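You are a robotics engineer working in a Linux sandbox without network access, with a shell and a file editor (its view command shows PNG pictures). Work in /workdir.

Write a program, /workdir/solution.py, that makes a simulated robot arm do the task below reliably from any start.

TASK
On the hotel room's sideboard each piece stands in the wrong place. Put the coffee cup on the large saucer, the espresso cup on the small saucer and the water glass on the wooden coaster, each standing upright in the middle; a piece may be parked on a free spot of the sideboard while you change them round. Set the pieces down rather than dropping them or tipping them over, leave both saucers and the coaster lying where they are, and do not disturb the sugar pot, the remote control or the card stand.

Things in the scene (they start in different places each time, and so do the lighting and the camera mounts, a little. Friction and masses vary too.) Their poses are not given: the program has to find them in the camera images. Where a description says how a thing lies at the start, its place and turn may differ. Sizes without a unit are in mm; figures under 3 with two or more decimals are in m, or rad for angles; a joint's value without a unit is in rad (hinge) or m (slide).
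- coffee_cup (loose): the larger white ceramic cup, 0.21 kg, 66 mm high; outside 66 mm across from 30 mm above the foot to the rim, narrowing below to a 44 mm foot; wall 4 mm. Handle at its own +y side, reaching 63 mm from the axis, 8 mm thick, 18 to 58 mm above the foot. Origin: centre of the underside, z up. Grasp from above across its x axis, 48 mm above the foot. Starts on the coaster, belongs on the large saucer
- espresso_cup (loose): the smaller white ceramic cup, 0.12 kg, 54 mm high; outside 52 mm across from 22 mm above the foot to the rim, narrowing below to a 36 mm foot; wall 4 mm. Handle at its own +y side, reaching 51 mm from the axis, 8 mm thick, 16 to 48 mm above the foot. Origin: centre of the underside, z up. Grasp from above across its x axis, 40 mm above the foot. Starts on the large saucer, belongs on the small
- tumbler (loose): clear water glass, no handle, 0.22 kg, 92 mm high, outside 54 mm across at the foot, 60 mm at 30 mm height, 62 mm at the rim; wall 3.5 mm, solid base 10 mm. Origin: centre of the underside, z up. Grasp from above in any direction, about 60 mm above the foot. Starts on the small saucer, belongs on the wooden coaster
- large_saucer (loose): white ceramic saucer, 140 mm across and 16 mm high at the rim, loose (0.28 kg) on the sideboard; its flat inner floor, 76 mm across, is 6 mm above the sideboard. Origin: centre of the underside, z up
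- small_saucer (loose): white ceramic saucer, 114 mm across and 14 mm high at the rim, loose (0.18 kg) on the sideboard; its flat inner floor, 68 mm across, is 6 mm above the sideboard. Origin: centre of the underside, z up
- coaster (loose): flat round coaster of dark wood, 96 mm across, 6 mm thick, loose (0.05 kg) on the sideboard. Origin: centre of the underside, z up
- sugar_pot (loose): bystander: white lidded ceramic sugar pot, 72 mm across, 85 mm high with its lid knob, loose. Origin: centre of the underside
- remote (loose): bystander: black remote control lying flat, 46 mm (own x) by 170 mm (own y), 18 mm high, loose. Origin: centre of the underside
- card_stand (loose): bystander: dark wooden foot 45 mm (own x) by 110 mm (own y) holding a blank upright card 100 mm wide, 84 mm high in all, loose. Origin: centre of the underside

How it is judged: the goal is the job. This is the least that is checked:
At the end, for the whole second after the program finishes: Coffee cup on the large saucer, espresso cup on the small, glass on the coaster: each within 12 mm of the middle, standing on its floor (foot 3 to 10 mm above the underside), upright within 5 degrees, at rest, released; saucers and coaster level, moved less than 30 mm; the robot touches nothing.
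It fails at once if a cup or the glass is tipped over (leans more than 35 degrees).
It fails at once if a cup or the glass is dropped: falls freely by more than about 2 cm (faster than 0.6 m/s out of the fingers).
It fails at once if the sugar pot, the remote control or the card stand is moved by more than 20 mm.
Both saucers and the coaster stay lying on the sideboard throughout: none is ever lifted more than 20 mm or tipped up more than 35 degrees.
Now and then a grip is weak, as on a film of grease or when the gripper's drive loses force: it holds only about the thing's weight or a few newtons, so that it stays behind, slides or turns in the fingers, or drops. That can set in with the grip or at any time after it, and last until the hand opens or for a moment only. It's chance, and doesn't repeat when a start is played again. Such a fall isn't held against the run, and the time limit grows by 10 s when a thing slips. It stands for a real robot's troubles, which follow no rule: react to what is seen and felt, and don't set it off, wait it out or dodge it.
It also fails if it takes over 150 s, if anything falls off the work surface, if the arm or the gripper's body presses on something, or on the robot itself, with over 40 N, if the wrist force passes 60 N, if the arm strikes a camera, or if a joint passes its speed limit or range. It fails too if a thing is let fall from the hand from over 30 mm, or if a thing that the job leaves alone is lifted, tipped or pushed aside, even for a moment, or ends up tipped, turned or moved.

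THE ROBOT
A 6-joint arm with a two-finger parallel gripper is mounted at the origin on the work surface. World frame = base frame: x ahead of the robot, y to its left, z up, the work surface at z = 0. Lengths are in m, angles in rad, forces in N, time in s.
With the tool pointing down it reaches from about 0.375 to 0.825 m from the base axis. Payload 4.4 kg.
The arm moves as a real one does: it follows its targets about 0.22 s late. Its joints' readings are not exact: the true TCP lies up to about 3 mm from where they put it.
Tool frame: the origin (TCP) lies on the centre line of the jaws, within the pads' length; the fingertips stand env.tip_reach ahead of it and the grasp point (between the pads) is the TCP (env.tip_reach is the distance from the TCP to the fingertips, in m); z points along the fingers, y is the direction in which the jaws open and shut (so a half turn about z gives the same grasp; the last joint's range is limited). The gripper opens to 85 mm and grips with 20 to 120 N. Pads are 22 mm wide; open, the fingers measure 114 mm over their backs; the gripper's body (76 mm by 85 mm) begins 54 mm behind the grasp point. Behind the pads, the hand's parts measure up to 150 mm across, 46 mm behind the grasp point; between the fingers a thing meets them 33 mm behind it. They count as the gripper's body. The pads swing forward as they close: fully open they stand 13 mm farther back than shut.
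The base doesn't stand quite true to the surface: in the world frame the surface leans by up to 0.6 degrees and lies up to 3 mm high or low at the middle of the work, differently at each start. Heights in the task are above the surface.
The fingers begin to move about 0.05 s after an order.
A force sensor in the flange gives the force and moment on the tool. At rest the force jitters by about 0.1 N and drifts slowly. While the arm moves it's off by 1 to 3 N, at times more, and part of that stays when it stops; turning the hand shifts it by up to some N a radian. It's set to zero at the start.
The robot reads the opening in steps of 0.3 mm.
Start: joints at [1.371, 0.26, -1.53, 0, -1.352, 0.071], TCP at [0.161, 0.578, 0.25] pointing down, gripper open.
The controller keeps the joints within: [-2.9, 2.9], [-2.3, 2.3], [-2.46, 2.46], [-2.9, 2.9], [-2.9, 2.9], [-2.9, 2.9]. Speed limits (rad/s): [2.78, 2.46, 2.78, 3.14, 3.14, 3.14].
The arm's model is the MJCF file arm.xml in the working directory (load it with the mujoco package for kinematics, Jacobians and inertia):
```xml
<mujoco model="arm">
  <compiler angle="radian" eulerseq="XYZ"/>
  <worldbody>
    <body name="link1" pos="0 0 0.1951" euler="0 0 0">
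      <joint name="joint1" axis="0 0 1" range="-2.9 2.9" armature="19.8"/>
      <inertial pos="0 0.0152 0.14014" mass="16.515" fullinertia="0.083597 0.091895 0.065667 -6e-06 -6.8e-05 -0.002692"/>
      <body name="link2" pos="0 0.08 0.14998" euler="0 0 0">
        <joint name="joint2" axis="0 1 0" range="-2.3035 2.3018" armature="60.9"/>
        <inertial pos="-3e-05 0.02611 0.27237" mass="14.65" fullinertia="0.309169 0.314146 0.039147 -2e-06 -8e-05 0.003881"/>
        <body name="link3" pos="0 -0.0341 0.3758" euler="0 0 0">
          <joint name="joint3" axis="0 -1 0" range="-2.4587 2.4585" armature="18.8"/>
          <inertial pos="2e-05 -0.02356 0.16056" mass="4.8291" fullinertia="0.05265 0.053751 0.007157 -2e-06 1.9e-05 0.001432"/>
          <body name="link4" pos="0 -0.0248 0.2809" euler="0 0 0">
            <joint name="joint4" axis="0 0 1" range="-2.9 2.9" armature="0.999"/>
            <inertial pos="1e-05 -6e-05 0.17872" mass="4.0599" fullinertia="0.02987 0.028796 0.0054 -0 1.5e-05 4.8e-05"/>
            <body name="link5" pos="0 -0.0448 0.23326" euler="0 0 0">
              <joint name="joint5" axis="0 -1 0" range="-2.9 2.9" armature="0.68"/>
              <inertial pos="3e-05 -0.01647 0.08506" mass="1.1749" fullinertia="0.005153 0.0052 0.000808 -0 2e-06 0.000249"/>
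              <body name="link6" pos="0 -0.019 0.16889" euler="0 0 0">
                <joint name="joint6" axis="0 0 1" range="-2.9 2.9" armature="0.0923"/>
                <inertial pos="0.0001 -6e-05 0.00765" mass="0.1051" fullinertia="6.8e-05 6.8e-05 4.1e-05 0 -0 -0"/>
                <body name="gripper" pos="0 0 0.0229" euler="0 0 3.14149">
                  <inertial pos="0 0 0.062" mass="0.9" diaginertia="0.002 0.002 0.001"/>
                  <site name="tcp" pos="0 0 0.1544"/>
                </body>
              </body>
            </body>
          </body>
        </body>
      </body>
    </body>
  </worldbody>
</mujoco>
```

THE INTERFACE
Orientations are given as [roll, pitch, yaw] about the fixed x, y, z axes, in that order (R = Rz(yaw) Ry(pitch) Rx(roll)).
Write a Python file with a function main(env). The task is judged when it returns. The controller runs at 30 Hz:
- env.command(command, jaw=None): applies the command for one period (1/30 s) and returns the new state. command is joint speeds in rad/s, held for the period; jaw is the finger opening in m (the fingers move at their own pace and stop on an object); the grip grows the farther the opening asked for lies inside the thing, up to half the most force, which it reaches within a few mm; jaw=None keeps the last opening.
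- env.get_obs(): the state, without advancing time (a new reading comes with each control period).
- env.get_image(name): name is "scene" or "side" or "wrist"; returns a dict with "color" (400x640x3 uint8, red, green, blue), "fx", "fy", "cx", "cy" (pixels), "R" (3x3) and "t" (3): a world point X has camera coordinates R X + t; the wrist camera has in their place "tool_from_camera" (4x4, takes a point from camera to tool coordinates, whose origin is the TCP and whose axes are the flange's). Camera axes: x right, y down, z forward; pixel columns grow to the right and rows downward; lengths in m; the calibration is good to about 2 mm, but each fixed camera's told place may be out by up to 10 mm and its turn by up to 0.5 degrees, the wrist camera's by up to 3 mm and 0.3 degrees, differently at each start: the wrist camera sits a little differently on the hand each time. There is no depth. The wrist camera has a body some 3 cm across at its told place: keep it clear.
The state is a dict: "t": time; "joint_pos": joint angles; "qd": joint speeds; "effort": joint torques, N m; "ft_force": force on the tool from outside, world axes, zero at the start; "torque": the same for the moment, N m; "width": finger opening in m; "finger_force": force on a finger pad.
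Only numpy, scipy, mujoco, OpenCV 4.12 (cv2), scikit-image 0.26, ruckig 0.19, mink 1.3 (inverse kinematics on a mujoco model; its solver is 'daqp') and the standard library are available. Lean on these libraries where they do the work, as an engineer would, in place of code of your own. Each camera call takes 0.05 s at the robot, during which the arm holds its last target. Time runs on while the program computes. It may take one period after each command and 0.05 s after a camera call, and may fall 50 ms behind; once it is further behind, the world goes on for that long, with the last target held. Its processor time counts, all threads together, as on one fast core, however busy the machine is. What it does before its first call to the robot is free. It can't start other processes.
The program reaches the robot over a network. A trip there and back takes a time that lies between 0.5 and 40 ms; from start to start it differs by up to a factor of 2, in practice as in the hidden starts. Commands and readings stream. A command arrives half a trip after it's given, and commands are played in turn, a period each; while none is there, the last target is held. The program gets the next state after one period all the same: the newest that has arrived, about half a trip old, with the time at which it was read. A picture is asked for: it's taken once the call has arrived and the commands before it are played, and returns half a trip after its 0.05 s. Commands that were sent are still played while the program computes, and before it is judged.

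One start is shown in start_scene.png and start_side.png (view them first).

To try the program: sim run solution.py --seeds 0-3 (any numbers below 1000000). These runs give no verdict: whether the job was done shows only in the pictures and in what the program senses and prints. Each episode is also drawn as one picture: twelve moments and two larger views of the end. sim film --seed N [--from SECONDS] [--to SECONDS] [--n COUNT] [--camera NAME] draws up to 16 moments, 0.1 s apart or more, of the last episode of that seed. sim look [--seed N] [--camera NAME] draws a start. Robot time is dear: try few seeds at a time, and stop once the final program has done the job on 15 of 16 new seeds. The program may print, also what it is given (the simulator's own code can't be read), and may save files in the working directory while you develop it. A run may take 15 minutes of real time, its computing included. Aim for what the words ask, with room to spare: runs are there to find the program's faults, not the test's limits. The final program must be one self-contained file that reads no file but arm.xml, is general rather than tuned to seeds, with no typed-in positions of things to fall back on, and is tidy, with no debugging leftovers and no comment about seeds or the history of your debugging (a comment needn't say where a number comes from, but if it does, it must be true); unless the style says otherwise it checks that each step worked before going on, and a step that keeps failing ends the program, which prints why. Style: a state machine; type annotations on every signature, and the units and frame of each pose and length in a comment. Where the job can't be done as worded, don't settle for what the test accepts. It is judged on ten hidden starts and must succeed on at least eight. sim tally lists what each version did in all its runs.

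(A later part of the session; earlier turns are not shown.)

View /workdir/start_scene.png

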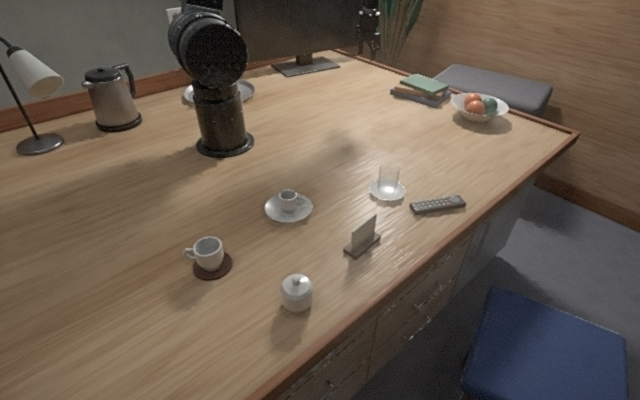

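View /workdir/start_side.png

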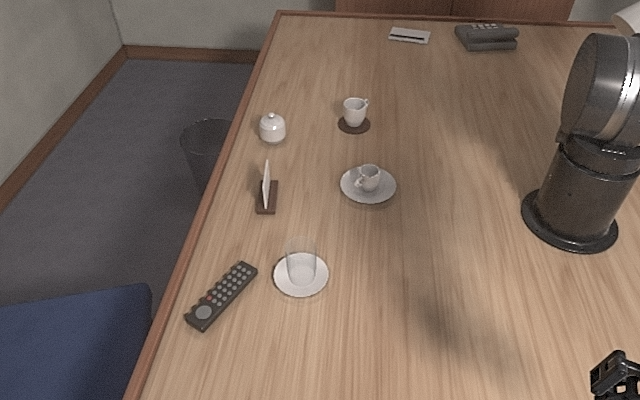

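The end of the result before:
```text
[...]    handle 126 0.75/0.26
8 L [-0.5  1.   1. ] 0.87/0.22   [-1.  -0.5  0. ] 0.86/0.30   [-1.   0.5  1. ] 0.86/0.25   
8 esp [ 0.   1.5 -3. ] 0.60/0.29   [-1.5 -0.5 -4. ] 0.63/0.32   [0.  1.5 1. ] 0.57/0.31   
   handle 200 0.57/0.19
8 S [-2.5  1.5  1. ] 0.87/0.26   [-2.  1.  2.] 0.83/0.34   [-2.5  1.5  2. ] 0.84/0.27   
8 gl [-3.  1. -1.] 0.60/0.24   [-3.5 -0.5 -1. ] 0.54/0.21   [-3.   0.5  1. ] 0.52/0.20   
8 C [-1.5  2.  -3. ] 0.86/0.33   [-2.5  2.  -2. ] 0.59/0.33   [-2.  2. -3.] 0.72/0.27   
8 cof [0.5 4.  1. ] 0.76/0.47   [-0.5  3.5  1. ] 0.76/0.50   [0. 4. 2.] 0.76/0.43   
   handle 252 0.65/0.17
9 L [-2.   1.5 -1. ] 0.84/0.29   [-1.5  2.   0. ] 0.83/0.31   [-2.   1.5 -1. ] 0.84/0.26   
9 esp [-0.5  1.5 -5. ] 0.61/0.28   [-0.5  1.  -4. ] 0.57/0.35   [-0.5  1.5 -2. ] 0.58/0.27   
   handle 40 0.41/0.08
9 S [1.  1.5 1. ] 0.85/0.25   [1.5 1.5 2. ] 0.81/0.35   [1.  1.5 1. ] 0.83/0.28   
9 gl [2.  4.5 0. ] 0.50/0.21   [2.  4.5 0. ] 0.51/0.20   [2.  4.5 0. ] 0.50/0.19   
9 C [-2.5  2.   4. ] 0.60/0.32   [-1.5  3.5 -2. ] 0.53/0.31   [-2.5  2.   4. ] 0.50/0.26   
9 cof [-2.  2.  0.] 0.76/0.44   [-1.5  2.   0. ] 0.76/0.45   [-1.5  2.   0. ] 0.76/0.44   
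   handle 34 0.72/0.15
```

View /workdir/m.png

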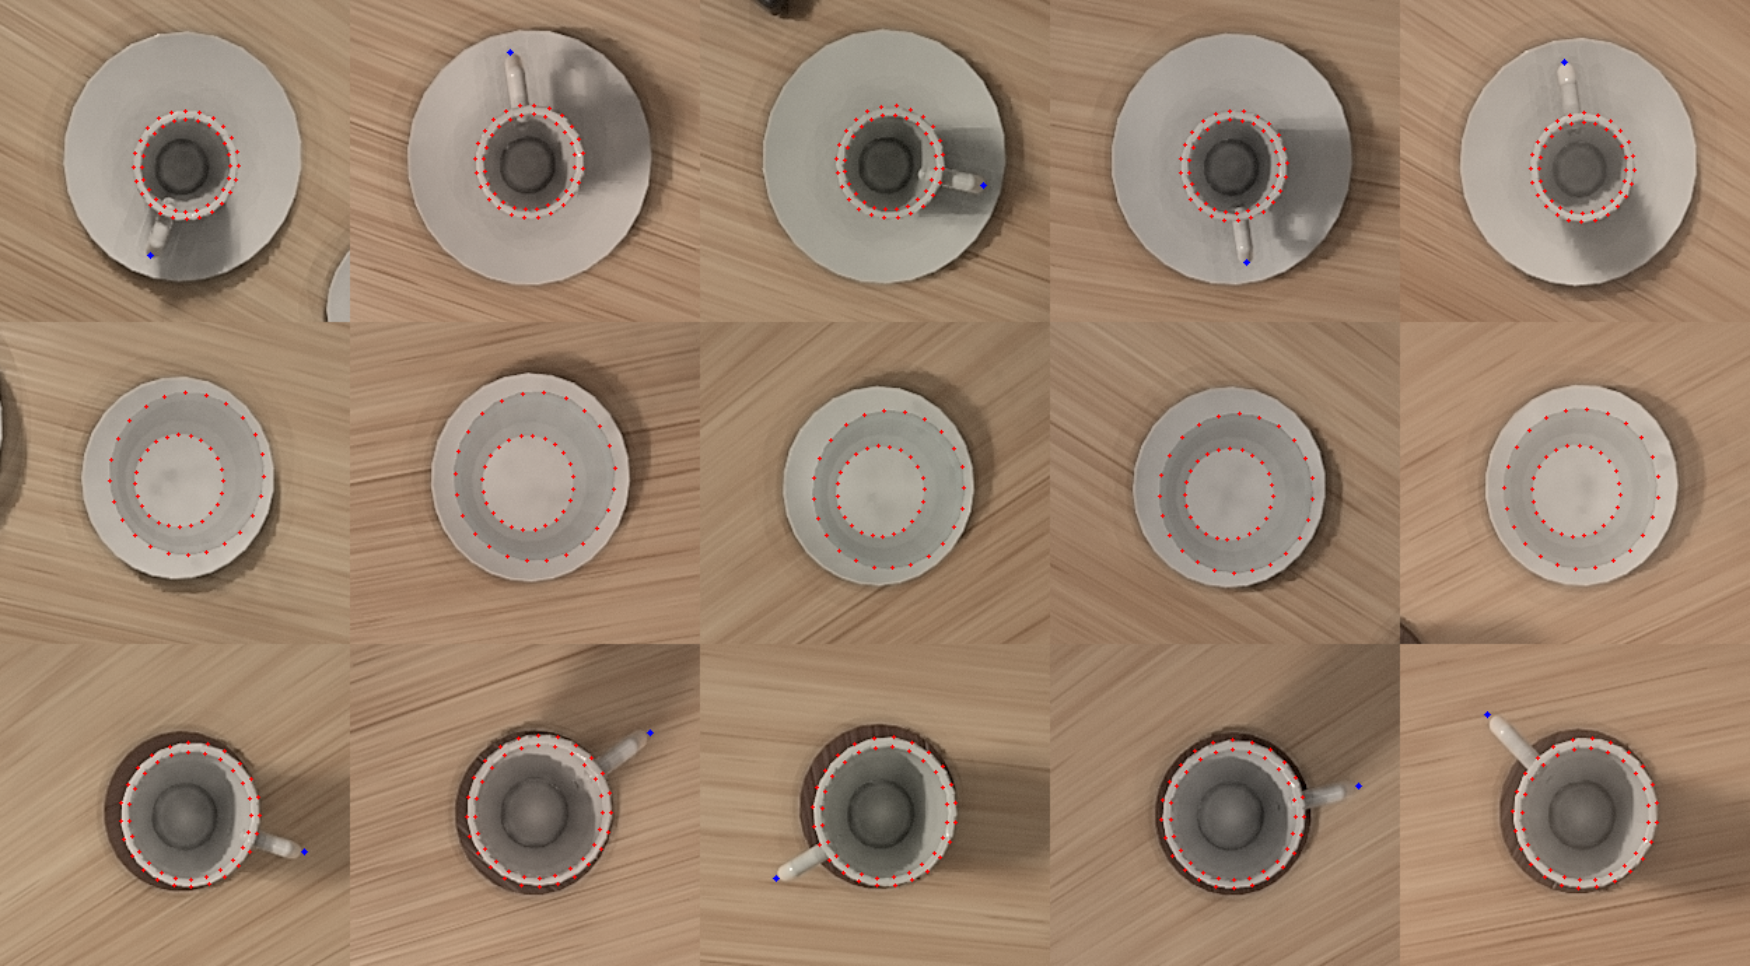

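```bash
cd /workdir; cat > solution.py <<'E'
"""Change round two cups and a glass on a sideboard.

The wrist camera finds each thing by matching its circular edges. One piece is parked, then every
piece is carried low, round whatever stands in the way, and lowered until the wrist feels the
surface. The piece is watched in the fingers all the way; if it slips it is set down and taken anew.

Lengths are in m, angles in rad, forces in N and times in s. Positions are in the world frame (the
robot's base frame) unless a comment says otherwise. A hand pose is [x, y, z, yaw] of the TCP with
the tool pointing down, yaw being the heading of the tool's x axis.
"""
from __future__ import annotations

from collections import Counter
from collections.abc import Callable, Iterator, Sequence
from dataclasses import dataclass, field
from enum import Enum, auto
from typing import Any

import cv2
import mink
import mujoco
import numpy as np
import ruckig
from scipy import ndimage
from skimage.graph import route_through_array

Array = np.ndarray

PERIOD = 1 / 30  # s, of the controller
MAX_JOINT_SPEED = 2.0  # rad/s
OPEN = 0.085  # m, widest finger opening
SQUEEZE = 0.010  # m, how far inside a piece the fingers are ordered
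REACH = (0.37, 0.78)  # m from the base axis, range used by the TCP
SURVEY_RADIUS = 0.57  # m from the base axis, TCP
SURVEY_HEIGHT = 0.45  # m, world z of the TCP
SURVEY_AZIMUTHS = (0.45, 0.0, -0.45)  # rad about the base axis
HOVER = 0.15  # m, world z of the TCP at which the fingers clear everything
LOW_CARRY = 0.030  # m, foot above the sideboard: clears the saucers' rims
HIGH_CARRY = 0.120  # m, foot above the sideboard: clears everything
SWEEP = 0.065  # m, radius about the TCP taken up by a held piece, its handle and the fingers
FLOOR = 0.006  # m, floor of the saucers and the coaster above their underside
HANDLE_THICKNESS = 0.008  # m
CENTRED = 0.007  # m, horizontal offset from a support's middle that is accepted
SLIP = 0.005  # m, movement in the fingers that counts as a slip
TOUCH = 4.0  # N, rise of the upward force that means the foot has landed
BUMP = 12.0  # N, change of force that means the hand has run into something
MIN_MATCH = 0.3  # least edge match (-1 to 1) that counts as seeing a thing
MAX_FAILURES = 4  # of one step on one piece

CELL = 0.004  # m, cell size of the top-down map, whose rows run along x and columns along y
MAP_ORIGIN = np.array([0.20, -0.60])  # m, world xy of cell (0, 0)
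MAP_SHAPE = (165, 300)
MAP_XY = MAP_ORIGIN + CELL * np.moveaxis(np.indices(MAP_SHAPE), 0, -1)  # m, world xy of each cell
MAP_RADIUS = np.linalg.norm(MAP_XY, axis=-1)  # m from the base axis


# ---------------------------------------------------------------- things

class Edge(Enum):
    """What changes across an edge, going outward from the thing."""
    PALE = auto()  # from white to the warmer colour of wood
    DARK = auto()  # from dark to light
    ANY = auto()  # colour or brightness, either way


@dataclass(frozen=True)
class Ring:
    """A level circular edge about a thing's axis."""
    radius: float  # m
    height: float  # m above the thing's underside
    edge: Edge


@dataclass(eq=False)
class Support:
    """A saucer or the coaster."""
    name: str
    rim: Ring
    position: Array = field(init=False)  # m, world xyz of the centre of the underside


@dataclass(eq=False)
class Piece:
    """A cup or the glass."""
    name: str
    rings: tuple[Ring, ...]  # the outside of the rim comes first
    foot_radius: float  # m
    grasp_height: float  # m, TCP above the foot
    handle_reach: float  # m from the axis, 0 without a handle
    handle_top: float  # m above the foot
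    start: Support
    goal: Support
    position: Array = field(init=False)  # m, world xyz of the centre of the foot
    handle_yaw: float | None = None  # rad, world heading of the handle, once it has been seen

    @property
    def rim(self) -> Ring:
        return self.rings[0]

    def stands_on(self, support: Support) -> bool:
        """Whether any of the foot is over the support."""
        return distance(self.position, support.position) < support.rim.radius + self.foot_radius


def make_things() -> tuple[list[Support], list[Piece]]:
    """The things' shapes. The grasps are deep, yet keep each rim 8 mm or more from the hand."""
    large = Support("large saucer", Ring(0.070, 0.016, Edge.PALE))
    small = Support("small saucer", Ring(0.057, 0.014, Edge.PALE))
    coaster = Support("coaster", Ring(0.048, 0.006, Edge.DARK))
    espresso = Piece("espresso cup", (Ring(0.026, 0.054, Edge.ANY), Ring(0.022, 0.054, Edge.ANY)),
                     foot_radius=0.018, grasp_height=0.034, handle_reach=0.051, handle_top=0.048,
                     start=large, goal=small)
    coffee = Piece("coffee cup", (Ring(0.033, 0.066, Edge.ANY), Ring(0.029, 0.066, Edge.ANY)),
                   foot_radius=0.022, grasp_height=0.042, handle_reach=0.063, handle_top=0.058,
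                   start=coaster, goal=large)
    glass = Piece("glass", (Ring(0.031, 0.092, Edge.ANY), Ring(0.027, 0.0, Edge.ANY)),
                  foot_radius=0.027, grasp_height=0.067, handle_reach=0.0, handle_top=0.0,
                  start=small, goal=coaster)
    return [large, small, coaster], [espresso, coffee, glass]


# ---------------------------------------------------------------- geometry

def distance(a: Array, b: Array) -> Array:
    """Horizontal distance (m) between world points or arrays of them."""
    return np.linalg.norm(a[..., :2] - b[..., :2], axis=-1)


def distance_to_segment(points: Array, a: Array, b: Array) -> Array:
    """Horizontal distance (m) from world xy points to the line segment between a and b."""
    span = b[:2] - a[:2]
    share = np.clip((points - a[:2]) @ span / max(span @ span, 1e-12), 0.0, 1.0)
    return distance(points, a[:2] + share[..., None] * span)


def azimuth(point: Array) -> float:
    """Heading (rad) of a world point from the base axis."""
    return float(np.arctan2(point[1], point[0]))


def heading(yaw: Array | float) -> Array:
    """Level unit vectors (world xyz) with the given headings (rad)."""
    return np.stack([np.cos(yaw), np.sin(yaw), np.zeros_like(yaw)], axis=-1)


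def lattice(centre: Array, extent: Sequence[float], step: Sequence[float]) -> Array:
    """N x 3 points filling centre +- extent at the given spacing (all xyz, m)."""
    axes = [c + s * np.arange(-round(e / s), round(e / s) + 1)
            for c, e, s in zip(centre, extent, step)]
    return np.stack(np.meshgrid(*axes, indexing="ij"), axis=-1).reshape(-1, 3)


# ---------------------------------------------------------------- vision

def complex_gradient(image: Array) -> Array:
    """Change per pixel as d/dcolumn + i d/drow."""
    return (cv2.Sobel(image, cv2.CV_32F, 1, 0) + 1j * cv2.Sobel(image, cv2.CV_32F, 0, 1)) / 8


class View:
    """A wrist picture, with its edges and its projection from the world."""

    def __init__(self, picture: dict[str, Any], world_from_tool: Array, blur: float) -> None:
        """world_from_tool is 4 x 4 (m); blur is in pixels."""
        intrinsics = np.array([[picture["fx"], 0, picture["cx"]],
                               [0, picture["fy"], picture["cy"]], [0, 0, 1]])
        world_from_camera = world_from_tool @ picture["tool_from_camera"]
        self.projection = intrinsics @ np.linalg.inv(world_from_camera)[:3]
        colour = cv2.GaussianBlur(picture["color"].astype(np.float32), (0, 0), blur) + 4
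        self.warmth = np.log(colour[..., 0] / colour[..., 2])  # high on wood, lit or shaded
        self.brightness = np.log(cv2.cvtColor(colour, cv2.COLOR_RGB2GRAY))
        self.warmth_slope = complex_gradient(self.warmth) / 0.015
        self.brightness_slope = complex_gradient(self.brightness) / 0.04
        self.usable = np.zeros(self.warmth.shape, bool)  # pixels not covered by the open hand
        self.usable[2:290, 2:-2] = True
        self.usable[245:, 180:505] = False
        self.usable[245:335, 270:410] = True

    def pixels(self, points: Array) -> Array:
        """column + i row of world points (m)."""
        projected = points @ self.projection[:, :3].T + self.projection[:, 3]
        return (projected[..., 0] + 1j * projected[..., 1]) / projected[..., 2]

    def edges(self, points: Array, tangents: Array, edge: Edge) -> tuple[Array, Array]:
        """Match (-1 to 1) of the picture to edges at world points (m), and which were in sight.

        The tangents (world unit vectors) run anticlockwise round the thing, seen from above.
        """
        pixels = self.pixels(points)
        outward = 1j * (self.pixels(points + 0.001 * tangents) - pixels)
        outward /= np.abs(outward)
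        rows = np.clip(np.rint(pixels.imag).astype(int), 0, self.usable.shape[0] - 1)
        columns = np.clip(np.rint(pixels.real).astype(int), 0, self.usable.shape[1] - 1)
        if edge is Edge.ANY:
            warm, bright = self.warmth_slope[rows, columns], self.brightness_slope[rows, columns]
            size = np.hypot(np.abs(warm), np.abs(bright)) + 1e-6
            match = ((warm ** 2 + bright ** 2) * np.conj(outward) ** 2).real / (size * (size + 1))
        else:
            slope = (self.warmth_slope if edge is Edge.PALE else self.brightness_slope)[rows, columns]
            match = (slope * np.conj(outward)).real / (np.abs(slope) + 1)
        seen = self.usable[rows, columns]
        return match * seen, seen

    def top_down(self, image: Array) -> Array:
        """A picture-sized image resampled onto the map's cells, on the plane z = 0."""
        world_from_cell = np.array([[0, CELL, MAP_ORIGIN[0]], [CELL, 0, MAP_ORIGIN[1]],
                                    [0, 0, 0], [0, 0, 1]])
        return cv2.warpPerspective(image.astype(np.float32), self.projection @ world_from_cell,
                                   MAP_SHAPE[::-1], flags=cv2.WARP_INVERSE_MAP | cv2.INTER_LINEAR)


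def best_match(views: Sequence[View], rings: Sequence[Ring], candidates: Array,
               samples: int) -> tuple[Array, float]:
    """Of the candidate undersides (N x 3, world, m), the one that fits best, and its edge match."""
    angles = np.linspace(0, 2 * np.pi, samples, endpoint=False)
    scores = np.zeros(len(candidates))
    for ring in rings:
        points = candidates[:, None] + ring.radius * heading(angles) + [0, 0, ring.height]
        match, seen = np.sum([view.edges(points, heading(angles + np.pi / 2), ring.edge)
                              for view in views], axis=(0, 3))
        scores += match / np.maximum(seen, samples / 2) / len(rings)
    return candidates[scores.argmax()], float(scores.max())


def locate(views: Sequence[View], rings: Sequence[Ring], guess: Array, spread: float,
           rise: float) -> Array | None:
    """A thing's underside (world, m), within spread across and rise up or down of the guess (m)."""
    rough, _ = best_match(views, rings, lattice(guess, (spread, spread, rise), (0.0015, 0.0015, 0.004)), 24)
    fine = lattice(rough, (0.0015, 0.0015, min(rise, 0.004)), (0.0005, 0.0005, 0.001))
    position, match = best_match(views, rings, fine, 96)
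    return position if match >= MIN_MATCH else None


def find_handle(view: View, cup: Piece) -> float | None:
    """World heading (rad) of the handle, from its two sides in a view from straight above."""
    yaws = np.radians(np.arange(0.0, 360.0, 2.0))
    along, across = heading(yaws)[:, None], heading(yaws + np.pi / 2)[:, None]
    radii = np.linspace(cup.rim.radius + 0.006, cup.handle_reach - 0.004, 12)[:, None]
    spine = cup.position + [0, 0, cup.handle_top] + radii * along
    sides = [sum(view.edges(spine + side * HANDLE_THICKNESS / 2 * across, -side * along, edge)[0]
                 for edge in (Edge.ANY, Edge.PALE)).mean(axis=1) for side in (-1, 1)]
    scores = (np.min(sides, axis=0) + np.mean(sides, axis=0)) / 2
    return float(yaws[scores.argmax()]) if scores.max() >= MIN_MATCH else None


def map_bystanders(views: Sequence[View], supports: Sequence[Support]) -> Array:
    """For each map cell, the distance (m) to the nearest bystander or unseen place."""
    sightings, covered = np.zeros(MAP_SHAPE), np.zeros(MAP_SHAPE)
    for view in views:
        seen = view.top_down(view.usable) > 0.99
        warmth, brightness = view.top_down(view.warmth), view.top_down(view.brightness)
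        pale = warmth < 0.55 * np.median(warmth[seen])
        dark = brightness < np.median(brightness[seen]) + np.log(0.55)
        sightings += seen
        covered += seen & (pale | dark)
    occupied = (covered > 0.6 * sightings) & (sightings > 0)
    near_support = np.zeros(MAP_SHAPE, bool)
    for support in supports:
        gap = distance(MAP_XY, support.position) - support.rim.radius
        occupied &= gap > 0.01
        near_support |= gap < 0.04
    # What lies mostly beside a support is the outline or shadow of the piece standing on it.
    labels, count = ndimage.label(ndimage.binary_opening(ndimage.binary_closing(occupied)))
    blobs = np.arange(1, count + 1)
    bystanders = np.isin(labels, blobs[ndimage.mean(near_support, labels, blobs) < 0.6])
    return CELL * ndimage.distance_transform_edt(~bystanders & (sightings > 0))


# ---------------------------------------------------------------- arm

def profile(start: Sequence[float], goal: Sequence[float], speed: Sequence[float],
            ramp: float) -> Iterator[Array]:
    """A smooth move from rest to rest, one sample a period; ramp (s) is the time to full speed."""
    generator = ruckig.Ruckig(len(start), PERIOD)
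    request, output = ruckig.InputParameter(len(start)), ruckig.OutputParameter(len(start))
    request.current_position, request.target_position = list(start), list(goal)
    request.max_velocity = list(speed)
    request.max_acceleration = [limit / ramp for limit in speed]
    request.max_jerk = [3 * limit / ramp ** 2 for limit in speed]
    request.synchronization = ruckig.Synchronization.Phase
    result = ruckig.Result.Working
    while result == ruckig.Result.Working:
        result = generator.update(request, output)
        output.pass_to_input(request)
        yield np.array(output.new_position)


class Arm:
    """Moves the hand, always pointing down, and reads its sensors."""

    def __init__(self, env: Any) -> None:
        model = mujoco.MjModel.from_xml_path("arm.xml")
        self.env = env
        self.reading = mink.Configuration(model)
        self.solver = mink.Configuration(model)
        self.task = mink.FrameTask("tcp", "site", position_cost=1.0, orientation_cost=1.0)
        self.state: dict[str, Any] = env.get_obs()
        self.joint_target = np.array(self.state["joint_pos"])  # rad
        self.solver.update(self.joint_target)
        self.target = self.pose()  # hand pose last ordered
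        self.jaw = OPEN  # m, opening last ordered

    def world_from_tool(self) -> Array:
        """The measured tool frame, 4 x 4 (m)."""
        self.reading.update(np.array(self.state["joint_pos"]))
        return self.reading.get_transform_frame_to_world("tcp", "site").as_matrix()

    def pose(self) -> Array:
        """The measured hand pose."""
        frame = self.world_from_tool()
        return np.append(frame[:3, 3], azimuth(frame[:3, 0]))

    def force(self) -> Array:
        """Force on the tool (N, world axes)."""
        return np.array(self.state["ft_force"])

    def step(self, pose: Array) -> None:
        """Order a hand pose for one period."""
        rotation = mink.SO3.from_rpy_radians(np.pi, 0.0, pose[3])
        self.task.set_target(mink.SE3.from_rotation_and_translation(rotation, pose[:3]))
        for _ in range(2):
            change = mink.solve_ik(self.solver, [self.task], 1.0, "daqp", damping=1e-6)
            self.solver.integrate_inplace(change, 1.0)
        speeds = (self.solver.q - self.joint_target) / PERIOD
        speeds /= max(1.0, np.abs(speeds).max() / MAX_JOINT_SPEED)
        self.state = self.env.command(speeds, self.jaw)
        self.joint_target += speeds * PERIOD
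        self.target = pose

    def hold(self, duration: float) -> Array:
        """Keep the target for a time (s); returns the mean force meanwhile (N, world axes)."""
        forces = []
        for _ in range(round(duration / PERIOD)):
            self.step(self.target)
            forces.append(self.force())
        return np.mean(forces, axis=0)

    def settle(self) -> None:
        """Wait, a second at most, until the arm has caught up with its target."""
        for _ in range(round(1.0 / PERIOD)):
            self.step(self.target)
            if (np.linalg.norm(self.pose()[:3] - self.target[:3]) < 0.0015
                    and np.abs(self.state["qd"]).max() < 0.015):
                return

    def halt(self) -> None:
        """Take the target back to where the lagging arm is now."""
        self.step(np.append(self.pose()[:3], self.target[3]))

    def travel(self, pose: Array) -> None:
        """Swing about the base axis to a hand pose and come to rest."""
        start, goal = ([azimuth(p), np.hypot(p[0], p[1]), p[2], p[3]] for p in (self.target, pose))
        for angle, radius, z, yaw in profile(start, goal, (1.0, 0.45, 0.45, 1.8), 0.35):
            self.step(np.array([radius * np.cos(angle), radius * np.sin(angle), z, yaw]))
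        self.settle()

    def line(self, point: Array, speed: float) -> Iterator[Array]:
        """Hand poses along a straight line to a TCP position (world, m) at a speed (m/s)."""
        yaw = self.target[3]
        for position in profile(self.target[:3], point, [speed] * 3, 0.25):
            yield np.append(position, yaw)

    def vertical(self, z: float, speed: float) -> Iterator[Array]:
        """Hand poses straight up or down to a TCP height (world, m) at a speed (m/s)."""
        return self.line(np.append(self.target[:2], z), speed)

    def along(self, route: Array, speed: float) -> Iterator[Array]:
        """Hand poses at the present height along a route (N x 2, world, m) at a speed (m/s)."""
        z, yaw = self.target[2:]
        lengths = np.append(0.0, np.cumsum(distance(route[1:], route[:-1])))
        for (length,) in profile([0.0], [lengths[-1]], [speed], 0.4):
            x, y = (np.interp(length, lengths, coordinate) for coordinate in route.T)
            yield np.array([x, y, z, yaw])

    def follow(self, poses: Iterator[Array], stop: Callable[[], bool] = lambda: False) -> bool:
        """Go through the hand poses; halts and returns False as soon as stop() is true."""
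        for pose in poses:
            self.step(pose)
            if stop():
                self.halt()
                return False
        return True

    def set_jaw(self, opening: float) -> None:
        """Order an opening (m) and wait, two seconds at most, until the fingers have stopped."""
        self.jaw = opening
        self.hold(0.15)
        for _ in range(12):
            width = self.state["width"]
            self.hold(0.15)
            if abs(self.state["width"] - width) < 0.0005:
                return

    def look(self, blur: float = 0.8) -> View:
        """Take a wrist picture; blur is in pixels."""
        picture = self.env.get_image("wrist")
        self.state = self.env.get_obs()
        return View(picture, self.world_from_tool(), blur)


class Grip:
    """Watches a held piece through the finger opening and the wrist camera."""

    PICTURE_INTERVAL = 5  # periods

    def __init__(self, arm: Arm, piece: Piece) -> None:
        self.arm, self.piece = arm, piece
        self.width = arm.state["width"]  # m, opening on closing
        self.rest_force = arm.force()  # N, world axes
        self.periods = 0
        self.seat = self.find_foot(np.array([0.0, 0.0, piece.grasp_height]), 0.008)  # m, tool frame
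        self.foot = self.seat  # m, tool frame, as last seen

    def find_foot(self, guess: Array, spread: float) -> Array:
        """Centre of the foot within spread of the guess (m, tool frame), judged by the rim."""
        flip = np.array([1.0, -1.0, -1.0])  # the tool frame turned z up, as the rings are
        view = View(self.arm.env.get_image("wrist"), np.diag([*flip, 1.0]), 1.2)
        view.usable[2:345, 2:-2] = True
        rings = [ring for ring in self.piece.rings if ring.height == self.piece.rim.height]
        candidates = lattice(guess * flip, (spread, 0.003, spread), (0.001, 0.001, 0.002))
        foot, self.match = best_match([view], rings, candidates, 32)
        return foot * flip

    def lost(self) -> bool:
        return self.arm.state["width"] < self.width - SQUEEZE / 2

    def slipped(self) -> bool:
        self.foot = self.find_foot(self.seat, 0.008)
        return bool(np.linalg.norm(self.foot - self.seat) > SLIP)

    def in_trouble(self) -> bool:
        """To be called once a period while the piece is being moved."""
        self.periods += 1
        bumped = np.linalg.norm(self.arm.force() - self.rest_force) > BUMP
        return bumped or self.lost() or (self.periods % self.PICTURE_INTERVAL == 0 and self.slipped())


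# ---------------------------------------------------------------- job

class State(Enum):
    SURVEY = auto()
    CHOOSE = auto()
    INSPECT = auto()
    GRASP = auto()
    LIFT = auto()
    CARRY = auto()
    ALIGN = auto()
    RESCUE = auto()
    SET_DOWN = auto()
    RELEASE = auto()
    VERIFY = auto()
    DONE = auto()
    FAILED = auto()


class Job:
    """The state machine. Each state's method does one step, checks it and names the next state."""

    def __init__(self, env: Any) -> None:
        self.arm = Arm(env)
        self.supports, self.pieces = make_things()
        self.failures: Counter[tuple[str, str]] = Counter()
        self.piece = self.pieces[0]  # the one being moved
        self.support: Support | None = None  # where it is going; None is a parking spot
        self.destination = np.zeros(3)  # m, world xyz of its foot there
        self.route = np.zeros((0, 2))  # m, world xy of the way there
        self.carry_height = LOW_CARRY  # m, its foot above the sideboard on the way
        self.bystander_gap = np.zeros(MAP_SHAPE)  # m, from each map cell
        self.camera_offset = np.zeros(3)  # m, the wrist camera in the tool frame
        self.grip: Grip

    def run(self) -> None:
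        steps = {State.SURVEY: self.survey, State.CHOOSE: self.choose, State.INSPECT: self.inspect,
                 State.GRASP: self.grasp, State.LIFT: self.lift, State.CARRY: self.carry,
                 State.ALIGN: self.align, State.RESCUE: self.rescue, State.SET_DOWN: self.set_down,
                 State.RELEASE: self.release, State.VERIFY: self.verify}
        state = State.SURVEY
        while state in steps:
            state = steps[state]()
        self.report("all three pieces are in place" if state is State.DONE else "job not done")

    def report(self, message: str) -> None:
        print(f"{self.arm.state['t']:5.1f} s  {message}")

    def retry(self, problem: str, state: State) -> State:
        """Go on to the given state, unless this problem keeps coming back."""
        self.failures[self.piece.name, problem] += 1
        count = self.failures[self.piece.name, problem]
        self.report(f"{self.piece.name}: {problem} ({count} of {MAX_FAILURES})")
        return state if count < MAX_FAILURES else State.FAILED

    # ---- what is where

    def nearest_support(self, point: Array) -> Support:
        """The support whose rim is closest to a world point (m)."""
        return min(self.supports, key=lambda s: distance(s.position, point) - s.rim.radius)

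    def on_surface(self, point: Array) -> Array:
        """Where a foot would stand (world xyz, m) at a world point's xy."""
        support = self.nearest_support(point)
        raised = distance(support.position, point) < support.rim.radius
        return np.append(point[:2], support.position[2] + FLOOR * raised)

    def standing_gap(self) -> Array:
        """For each map cell, the distance (m) to the bystanders and the pieces not being moved."""
        gaps = [self.bystander_gap]
        for other in self.pieces:
            if other is self.piece:
                continue
            if other.handle_yaw is None:
                gaps.append(distance(MAP_XY, other.position) - max(other.rim.radius, other.handle_reach))
            else:
                tip = other.position + other.handle_reach * heading(other.handle_yaw)
                gaps += [distance(MAP_XY, other.position) - other.rim.radius,
                         distance_to_segment(MAP_XY, other.position, tip) - HANDLE_THICKNESS / 2]
        return np.min(gaps, axis=0)

    def parking_spot(self) -> Array | None:
        """A free spot (world xyz, m) near the piece's way home and out of the other pieces' way."""
        free = (self.standing_gap() > SWEEP + 0.03) & (MAP_RADIUS > 0.45) & (MAP_RADIUS < 0.70)
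        for support in self.supports:
            free &= distance(MAP_XY, support.position) > support.rim.radius + SWEEP
        cost = distance(MAP_XY, self.piece.position) + distance(MAP_XY, self.piece.goal.position)
        for other in self.pieces:
            if other is not self.piece:
                aside = distance_to_segment(MAP_XY, other.position, other.goal.position)
                cost += 4 * np.maximum(2 * SWEEP - aside, 0.0)
        return self.on_surface(MAP_XY[free][cost[free].argmin()]) if free.any() else None

    def plan_route(self) -> None:
        """Find a low way round everything to the destination, or else go over the top."""
        ends = np.array([self.piece.position[:2], self.destination[:2]])
        room = self.standing_gap() - SWEEP
        cost = 1 + 30 * np.exp(-np.maximum(room, -0.03) / 0.01)
        cost += 1e4 * ((MAP_RADIUS < REACH[0]) | (MAP_RADIUS > REACH[1]))
        for support in self.supports:
            if distance(ends, support.position).min() > support.rim.radius:
                cost += 10 * (distance(MAP_XY, support.position) < support.rim.radius + 0.04)
        first, last = np.rint((ends - MAP_ORIGIN) / CELL).astype(int)
        cells, _ = route_through_array(cost, tuple(first), tuple(last))
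        route = np.vstack([ends[0], MAP_ORIGIN + CELL * np.array(cells), ends[1]])
        route = np.pad(route, ((20, 20), (0, 0)), mode="edge")
        self.route = ndimage.gaussian_filter1d(route, 4, axis=0, mode="nearest")
        rooms = ndimage.map_coordinates(room, ((self.route - MAP_ORIGIN) / CELL).T, order=1)
        clear = rooms.min() > min(0.012, rooms[0] - CELL, rooms[-1] - CELL)
        self.carry_height = LOW_CARRY if clear else HIGH_CARRY

    def measure(self, view: View, spread: float) -> bool:
        """Find the piece within spread (m) of where it should be, and the support it stands on."""
        support = self.nearest_support(self.piece.position)
        if self.piece.stands_on(support):
            position = locate([view], [support.rim], support.position, 0.012, 0.004)
            if position is not None:
                support.position = position
        foot = locate([view], self.piece.rings, self.on_surface(self.piece.position), spread, 0.004)
        if foot is not None:
            self.piece.position = self.on_surface(foot)
        return foot is not None

    # ---- states

    def survey(self) -> State:
        """Look over the sideboard from high up: find the supports and map the bystanders."""
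        views = []
        for angle in SURVEY_AZIMUTHS:
            self.arm.travel(np.array([*SURVEY_RADIUS * heading(angle)[:2], SURVEY_HEIGHT, angle]))
            views.append(self.arm.look(blur=1.2))
        self.camera_offset = np.array(self.arm.env.get_image("wrist")["tool_from_camera"])[:3, 3]
        cells = MAP_XY[(MAP_RADIUS > REACH[0]) & (MAP_RADIUS < REACH[1] + 0.04)]
        candidates = np.column_stack([cells, np.zeros(len(cells))])
        for piece in self.pieces:
            rings = [piece.start.rim]
            if piece.start.rim.edge is Edge.DARK:  # the coaster is mostly hidden by its cup
                rings.append(Ring(piece.rim.radius, FLOOR + piece.rim.height, Edge.PALE))
            rough, _ = best_match(views, rings, candidates, 24)
            position = locate(views, rings, rough, CELL, 0.004)
            if position is None:
                return self.retry(f"{piece.start.name} not found", State.SURVEY)
            piece.start.position = position
            piece.position = position + [0, 0, FLOOR]
        self.bystander_gap = map_bystanders(views, self.supports)
        return State.CHOOSE

    def choose(self) -> State:
        """Take a piece whose place is free; if there is none, park one."""
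        waiting = [p for p in self.pieces if distance(p.position, p.goal.position) > CENTRED]
        if not waiting:
            return State.DONE
        for piece in waiting:
            if not any(other.stands_on(piece.goal) for other in self.pieces if other is not piece):
                self.piece, self.support = piece, piece.goal
                self.destination = self.on_surface(piece.goal.position)
                return State.INSPECT
        self.piece, self.support = waiting[0], None
        spot = self.parking_spot()
        if spot is None:
            self.report(f"no free spot to park the {self.piece.name}")
            return State.FAILED
        self.destination = spot
        return State.INSPECT

    def inspect(self) -> State:
        """Look straight down on the piece for its exact place and its handle."""
        piece = self.piece
        yaw = azimuth(piece.position)
        radius = max(np.hypot(*piece.position[:2]) - self.camera_offset[0], REACH[0])
        self.arm.travel(np.array([*radius * heading(yaw)[:2], HOVER, yaw]))
        view = self.arm.look()
        if not (self.measure(view, 0.015) or self.measure(view, 0.06)):
            return self.retry("not seen standing upright", State.INSPECT)
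        if piece.handle_reach:
            piece.handle_yaw = find_handle(view, piece)
            if piece.handle_yaw is None:
                return self.retry("handle not found", State.INSPECT)
        self.plan_route()
        return State.GRASP

    def grasp(self) -> State:
        """Come down over the piece, jaws square to its handle, and close."""
        arm, piece = self.arm, self.piece
        yaw = (azimuth(piece.position) + azimuth(self.destination)) / 2
        if piece.handle_yaw is not None:
            yaw += (piece.handle_yaw - yaw + np.pi / 2) % np.pi - np.pi / 2
        arm.travel(np.array([*piece.position[:2], HOVER, yaw]))
        rest = arm.force()
        arrived = arm.follow(arm.vertical(piece.position[2] + piece.grasp_height, 0.12),
                             lambda: np.linalg.norm(arm.force() - rest) > BUMP)
        if arrived:
            arm.settle()
            arm.set_jaw(2 * piece.rim.radius - SQUEEZE)
            if abs(arm.state["width"] - 2 * piece.rim.radius) < 0.004:
                self.grip = Grip(arm, piece)
                return State.LIFT
        self.withdraw()
        return self.retry("grasp missed" if arrived else "hand met something", State.INSPECT)

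    def lift(self) -> State:
        """Raise the piece to carrying height and see that it came along."""
        sideboard = max(self.nearest_support(p).position[2] for p in (self.piece.position, self.destination))
        height = sideboard + self.carry_height + self.piece.grasp_height
        if not self.arm.follow(self.arm.vertical(height, 0.08), self.grip.in_trouble):
            return State.RESCUE
        self.arm.settle()
        return State.RESCUE if self.grip.slipped() else State.CARRY

    def carry(self) -> State:
        """Take the piece along its route."""
        if not self.arm.follow(self.arm.along(self.route, 0.18), self.grip.in_trouble):
            return State.RESCUE
        self.arm.settle()
        return State.ALIGN

    def align(self) -> State:
        """Bring the foot over the middle of the support, seen past the piece."""
        arm = self.arm
        if self.grip.slipped():
            return State.RESCUE
        if self.support is not None:
            position = locate([arm.look()], [self.support.rim], self.support.position, 0.012, 0.0)
            print("DBG align", None if position is None else np.round(1000 * (position - self.support.position), 1))
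        return State.SET_DOWN

    def rescue(self) -> State:
        """After a slip or a bump, get the piece off any rim, so that it can be set down level."""
        arm, piece = self.arm, self.piece
        self.failures[piece.name, "slipped"] += 1
        self.report(f"{piece.name}: slipped or bumped")
        arm.settle()
        here = arm.target[:3]
        if self.grip.lost():
            self.destination = self.on_surface(here)
            return State.RELEASE
        support = self.nearest_support(here)
        offset = distance(here, support.position)
        beside = support.rim.radius + piece.foot_radius + 0.008
        spot = here[:2]
        if CENTRED < offset < support.rim.radius:
            spot = support.position[:2]
        elif support.rim.radius <= offset < beside:
            spot = support.position[:2] + (here - support.position)[:2] * beside / offset
        arm.follow(arm.line(np.append(spot, here[2]), 0.08), self.grip.lost)
        arm.settle()
        self.destination = self.on_surface(arm.target)
        return State.SET_DOWN

    def set_down(self) -> State:
        """Lower the piece slowly until the wrist feels it land."""
        arm = self.arm
        landing = self.destination[2] + self.piece.grasp_height
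        if arm.target[2] > landing + LOW_CARRY + 0.02:
            arm.follow(arm.vertical(landing + LOW_CARRY + 0.01, 0.08))
            arm.settle()
        rest = arm.hold(0.15)[2]
        felt = not arm.follow(arm.vertical(landing - 0.010, 0.015), lambda: arm.force()[2] - rest > TOUCH)
        print("DBG land", felt, round(1000 * (arm.target[2] - landing), 1))
        arm.hold(0.25)
        return State.RELEASE

    def withdraw(self) -> None:
        """Open the fingers and rise clear."""
        self.arm.set_jaw(OPEN)
        self.arm.follow(self.arm.vertical(HOVER, 0.2))
        self.arm.settle()

    def release(self) -> State:
        """Let go of the piece."""
        self.withdraw()
        self.piece.position = self.destination
        return State.VERIFY

    def verify(self) -> State:
        """See where the piece has ended up."""
        piece = self.piece
        view = self.arm.look()
        if not (self.measure(view, 0.015) or self.measure(view, 0.06)):
            return self.retry("not seen standing upright", State.VERIFY)
        if piece.stands_on(piece.goal):
            offset = distance(piece.position, piece.goal.position)
            self.report(f"{piece.name} is on the {piece.goal.name}, {1000 * offset:.1f} mm off centre")
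            if offset > CENTRED:
                return self.retry("not centred", State.CHOOSE)
        else:
            self.report(f"{piece.name} is set aside")
        return State.CHOOSE


def main(env: Any) -> None:
    Job(env).run()
E
cat > dev/rec.py <<'E'

# ---- development recorder
import pickle as _pk, time as _tm, os as _os
class _Env:
    def __init__(s, env): s.e=env; s.ims=[]; s.log=[]; s.tip_reach=env.tip_reach; s.st=''; s.job=None; s.hook=None
    def get_obs(s): return s.e.get_obs()
    def command(s,v,jaw=None):
        if s.hook: jaw=s.hook(s,jaw)
        o=s.e.command(v,jaw); s.log.append((s.st,o,s.job.arm.target.copy(),jaw)); return o
    def get_image(s,n):
        im=s.e.get_image(n); s.ims.append(dict(im,st=s.st,obs=s.e.get_obs(),piece=s.job.piece.name)); return im
def main(env):
    e=_Env(env); tag='%d'%(abs(env.get_image('scene')['t'][0])*1e6); job=Job(e); e.job=job; e.hook=globals().get('_hook'); ev=[]; plans=[]
    for n in [s.name.lower() for s in State if hasattr(job,s.name.lower())]:
        def w(f=getattr(job,n),n=n):
            e.st=n; e.t0=job.arm.state['t']; r=f()
            ev.append((n,e.t0,job.piece.name))
            if n=='lift': plans.append((job.route.copy(),job.carry_height,job.standing_gap(),[s.position.copy() for s in job.supports]))
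            return r
        setattr(job,n,w)
    ff=Grip.find_foot; feet=[]
    def f2(self,*a):
        r=ff(self,*a); feet.append((self.arm.state['t'],e.st,self.piece.name,r,getattr(self,'match',0),len(e.ims)-1)); return r
    Grip.find_foot=f2
    try: job.run()
    finally:
        print('tag',tag,'heights',[p[1] for p in plans])
        _pk.dump(dict(ims=e.ims,log=e.log,ev=ev,plans=plans,feet=feet),open(f'data/r{tag}.pkl','wb'))
E
cat solution.py dev/rec.py > dev/run.py; sim run dev/run.py --seeds 5
```

```text
seed 5: stopped at 44.57 s: the force at the wrist passed 60 N (44.57 s, 0.83 s of it while the program computed)
  peaks (forces smoothed over 0.04 s; joint_speed as a share of its limit): {'wrist_N': 67.19, 'joint_speed': 0.36}
  printed:
     11.9 s  espresso cup: slipped or bumped
    DBG land True 0.7
     15.4 s  espresso cup is set aside
     20.8 s  espresso cup: slipped or bumped
    DBG land False -10.0
     25.4 s  espresso cup is set aside
     30.4 s  espresso cup: slipped or bumped
    DBG land True 0.7
     34.0 s  espresso cup is set aside
    DBG land True 0.9
    tag 370834 heights [0.03, 0.03, 0.03, 0.03]
seed 5 drawn, picture: /workdir/pics/film_11_5.png
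1 run
```

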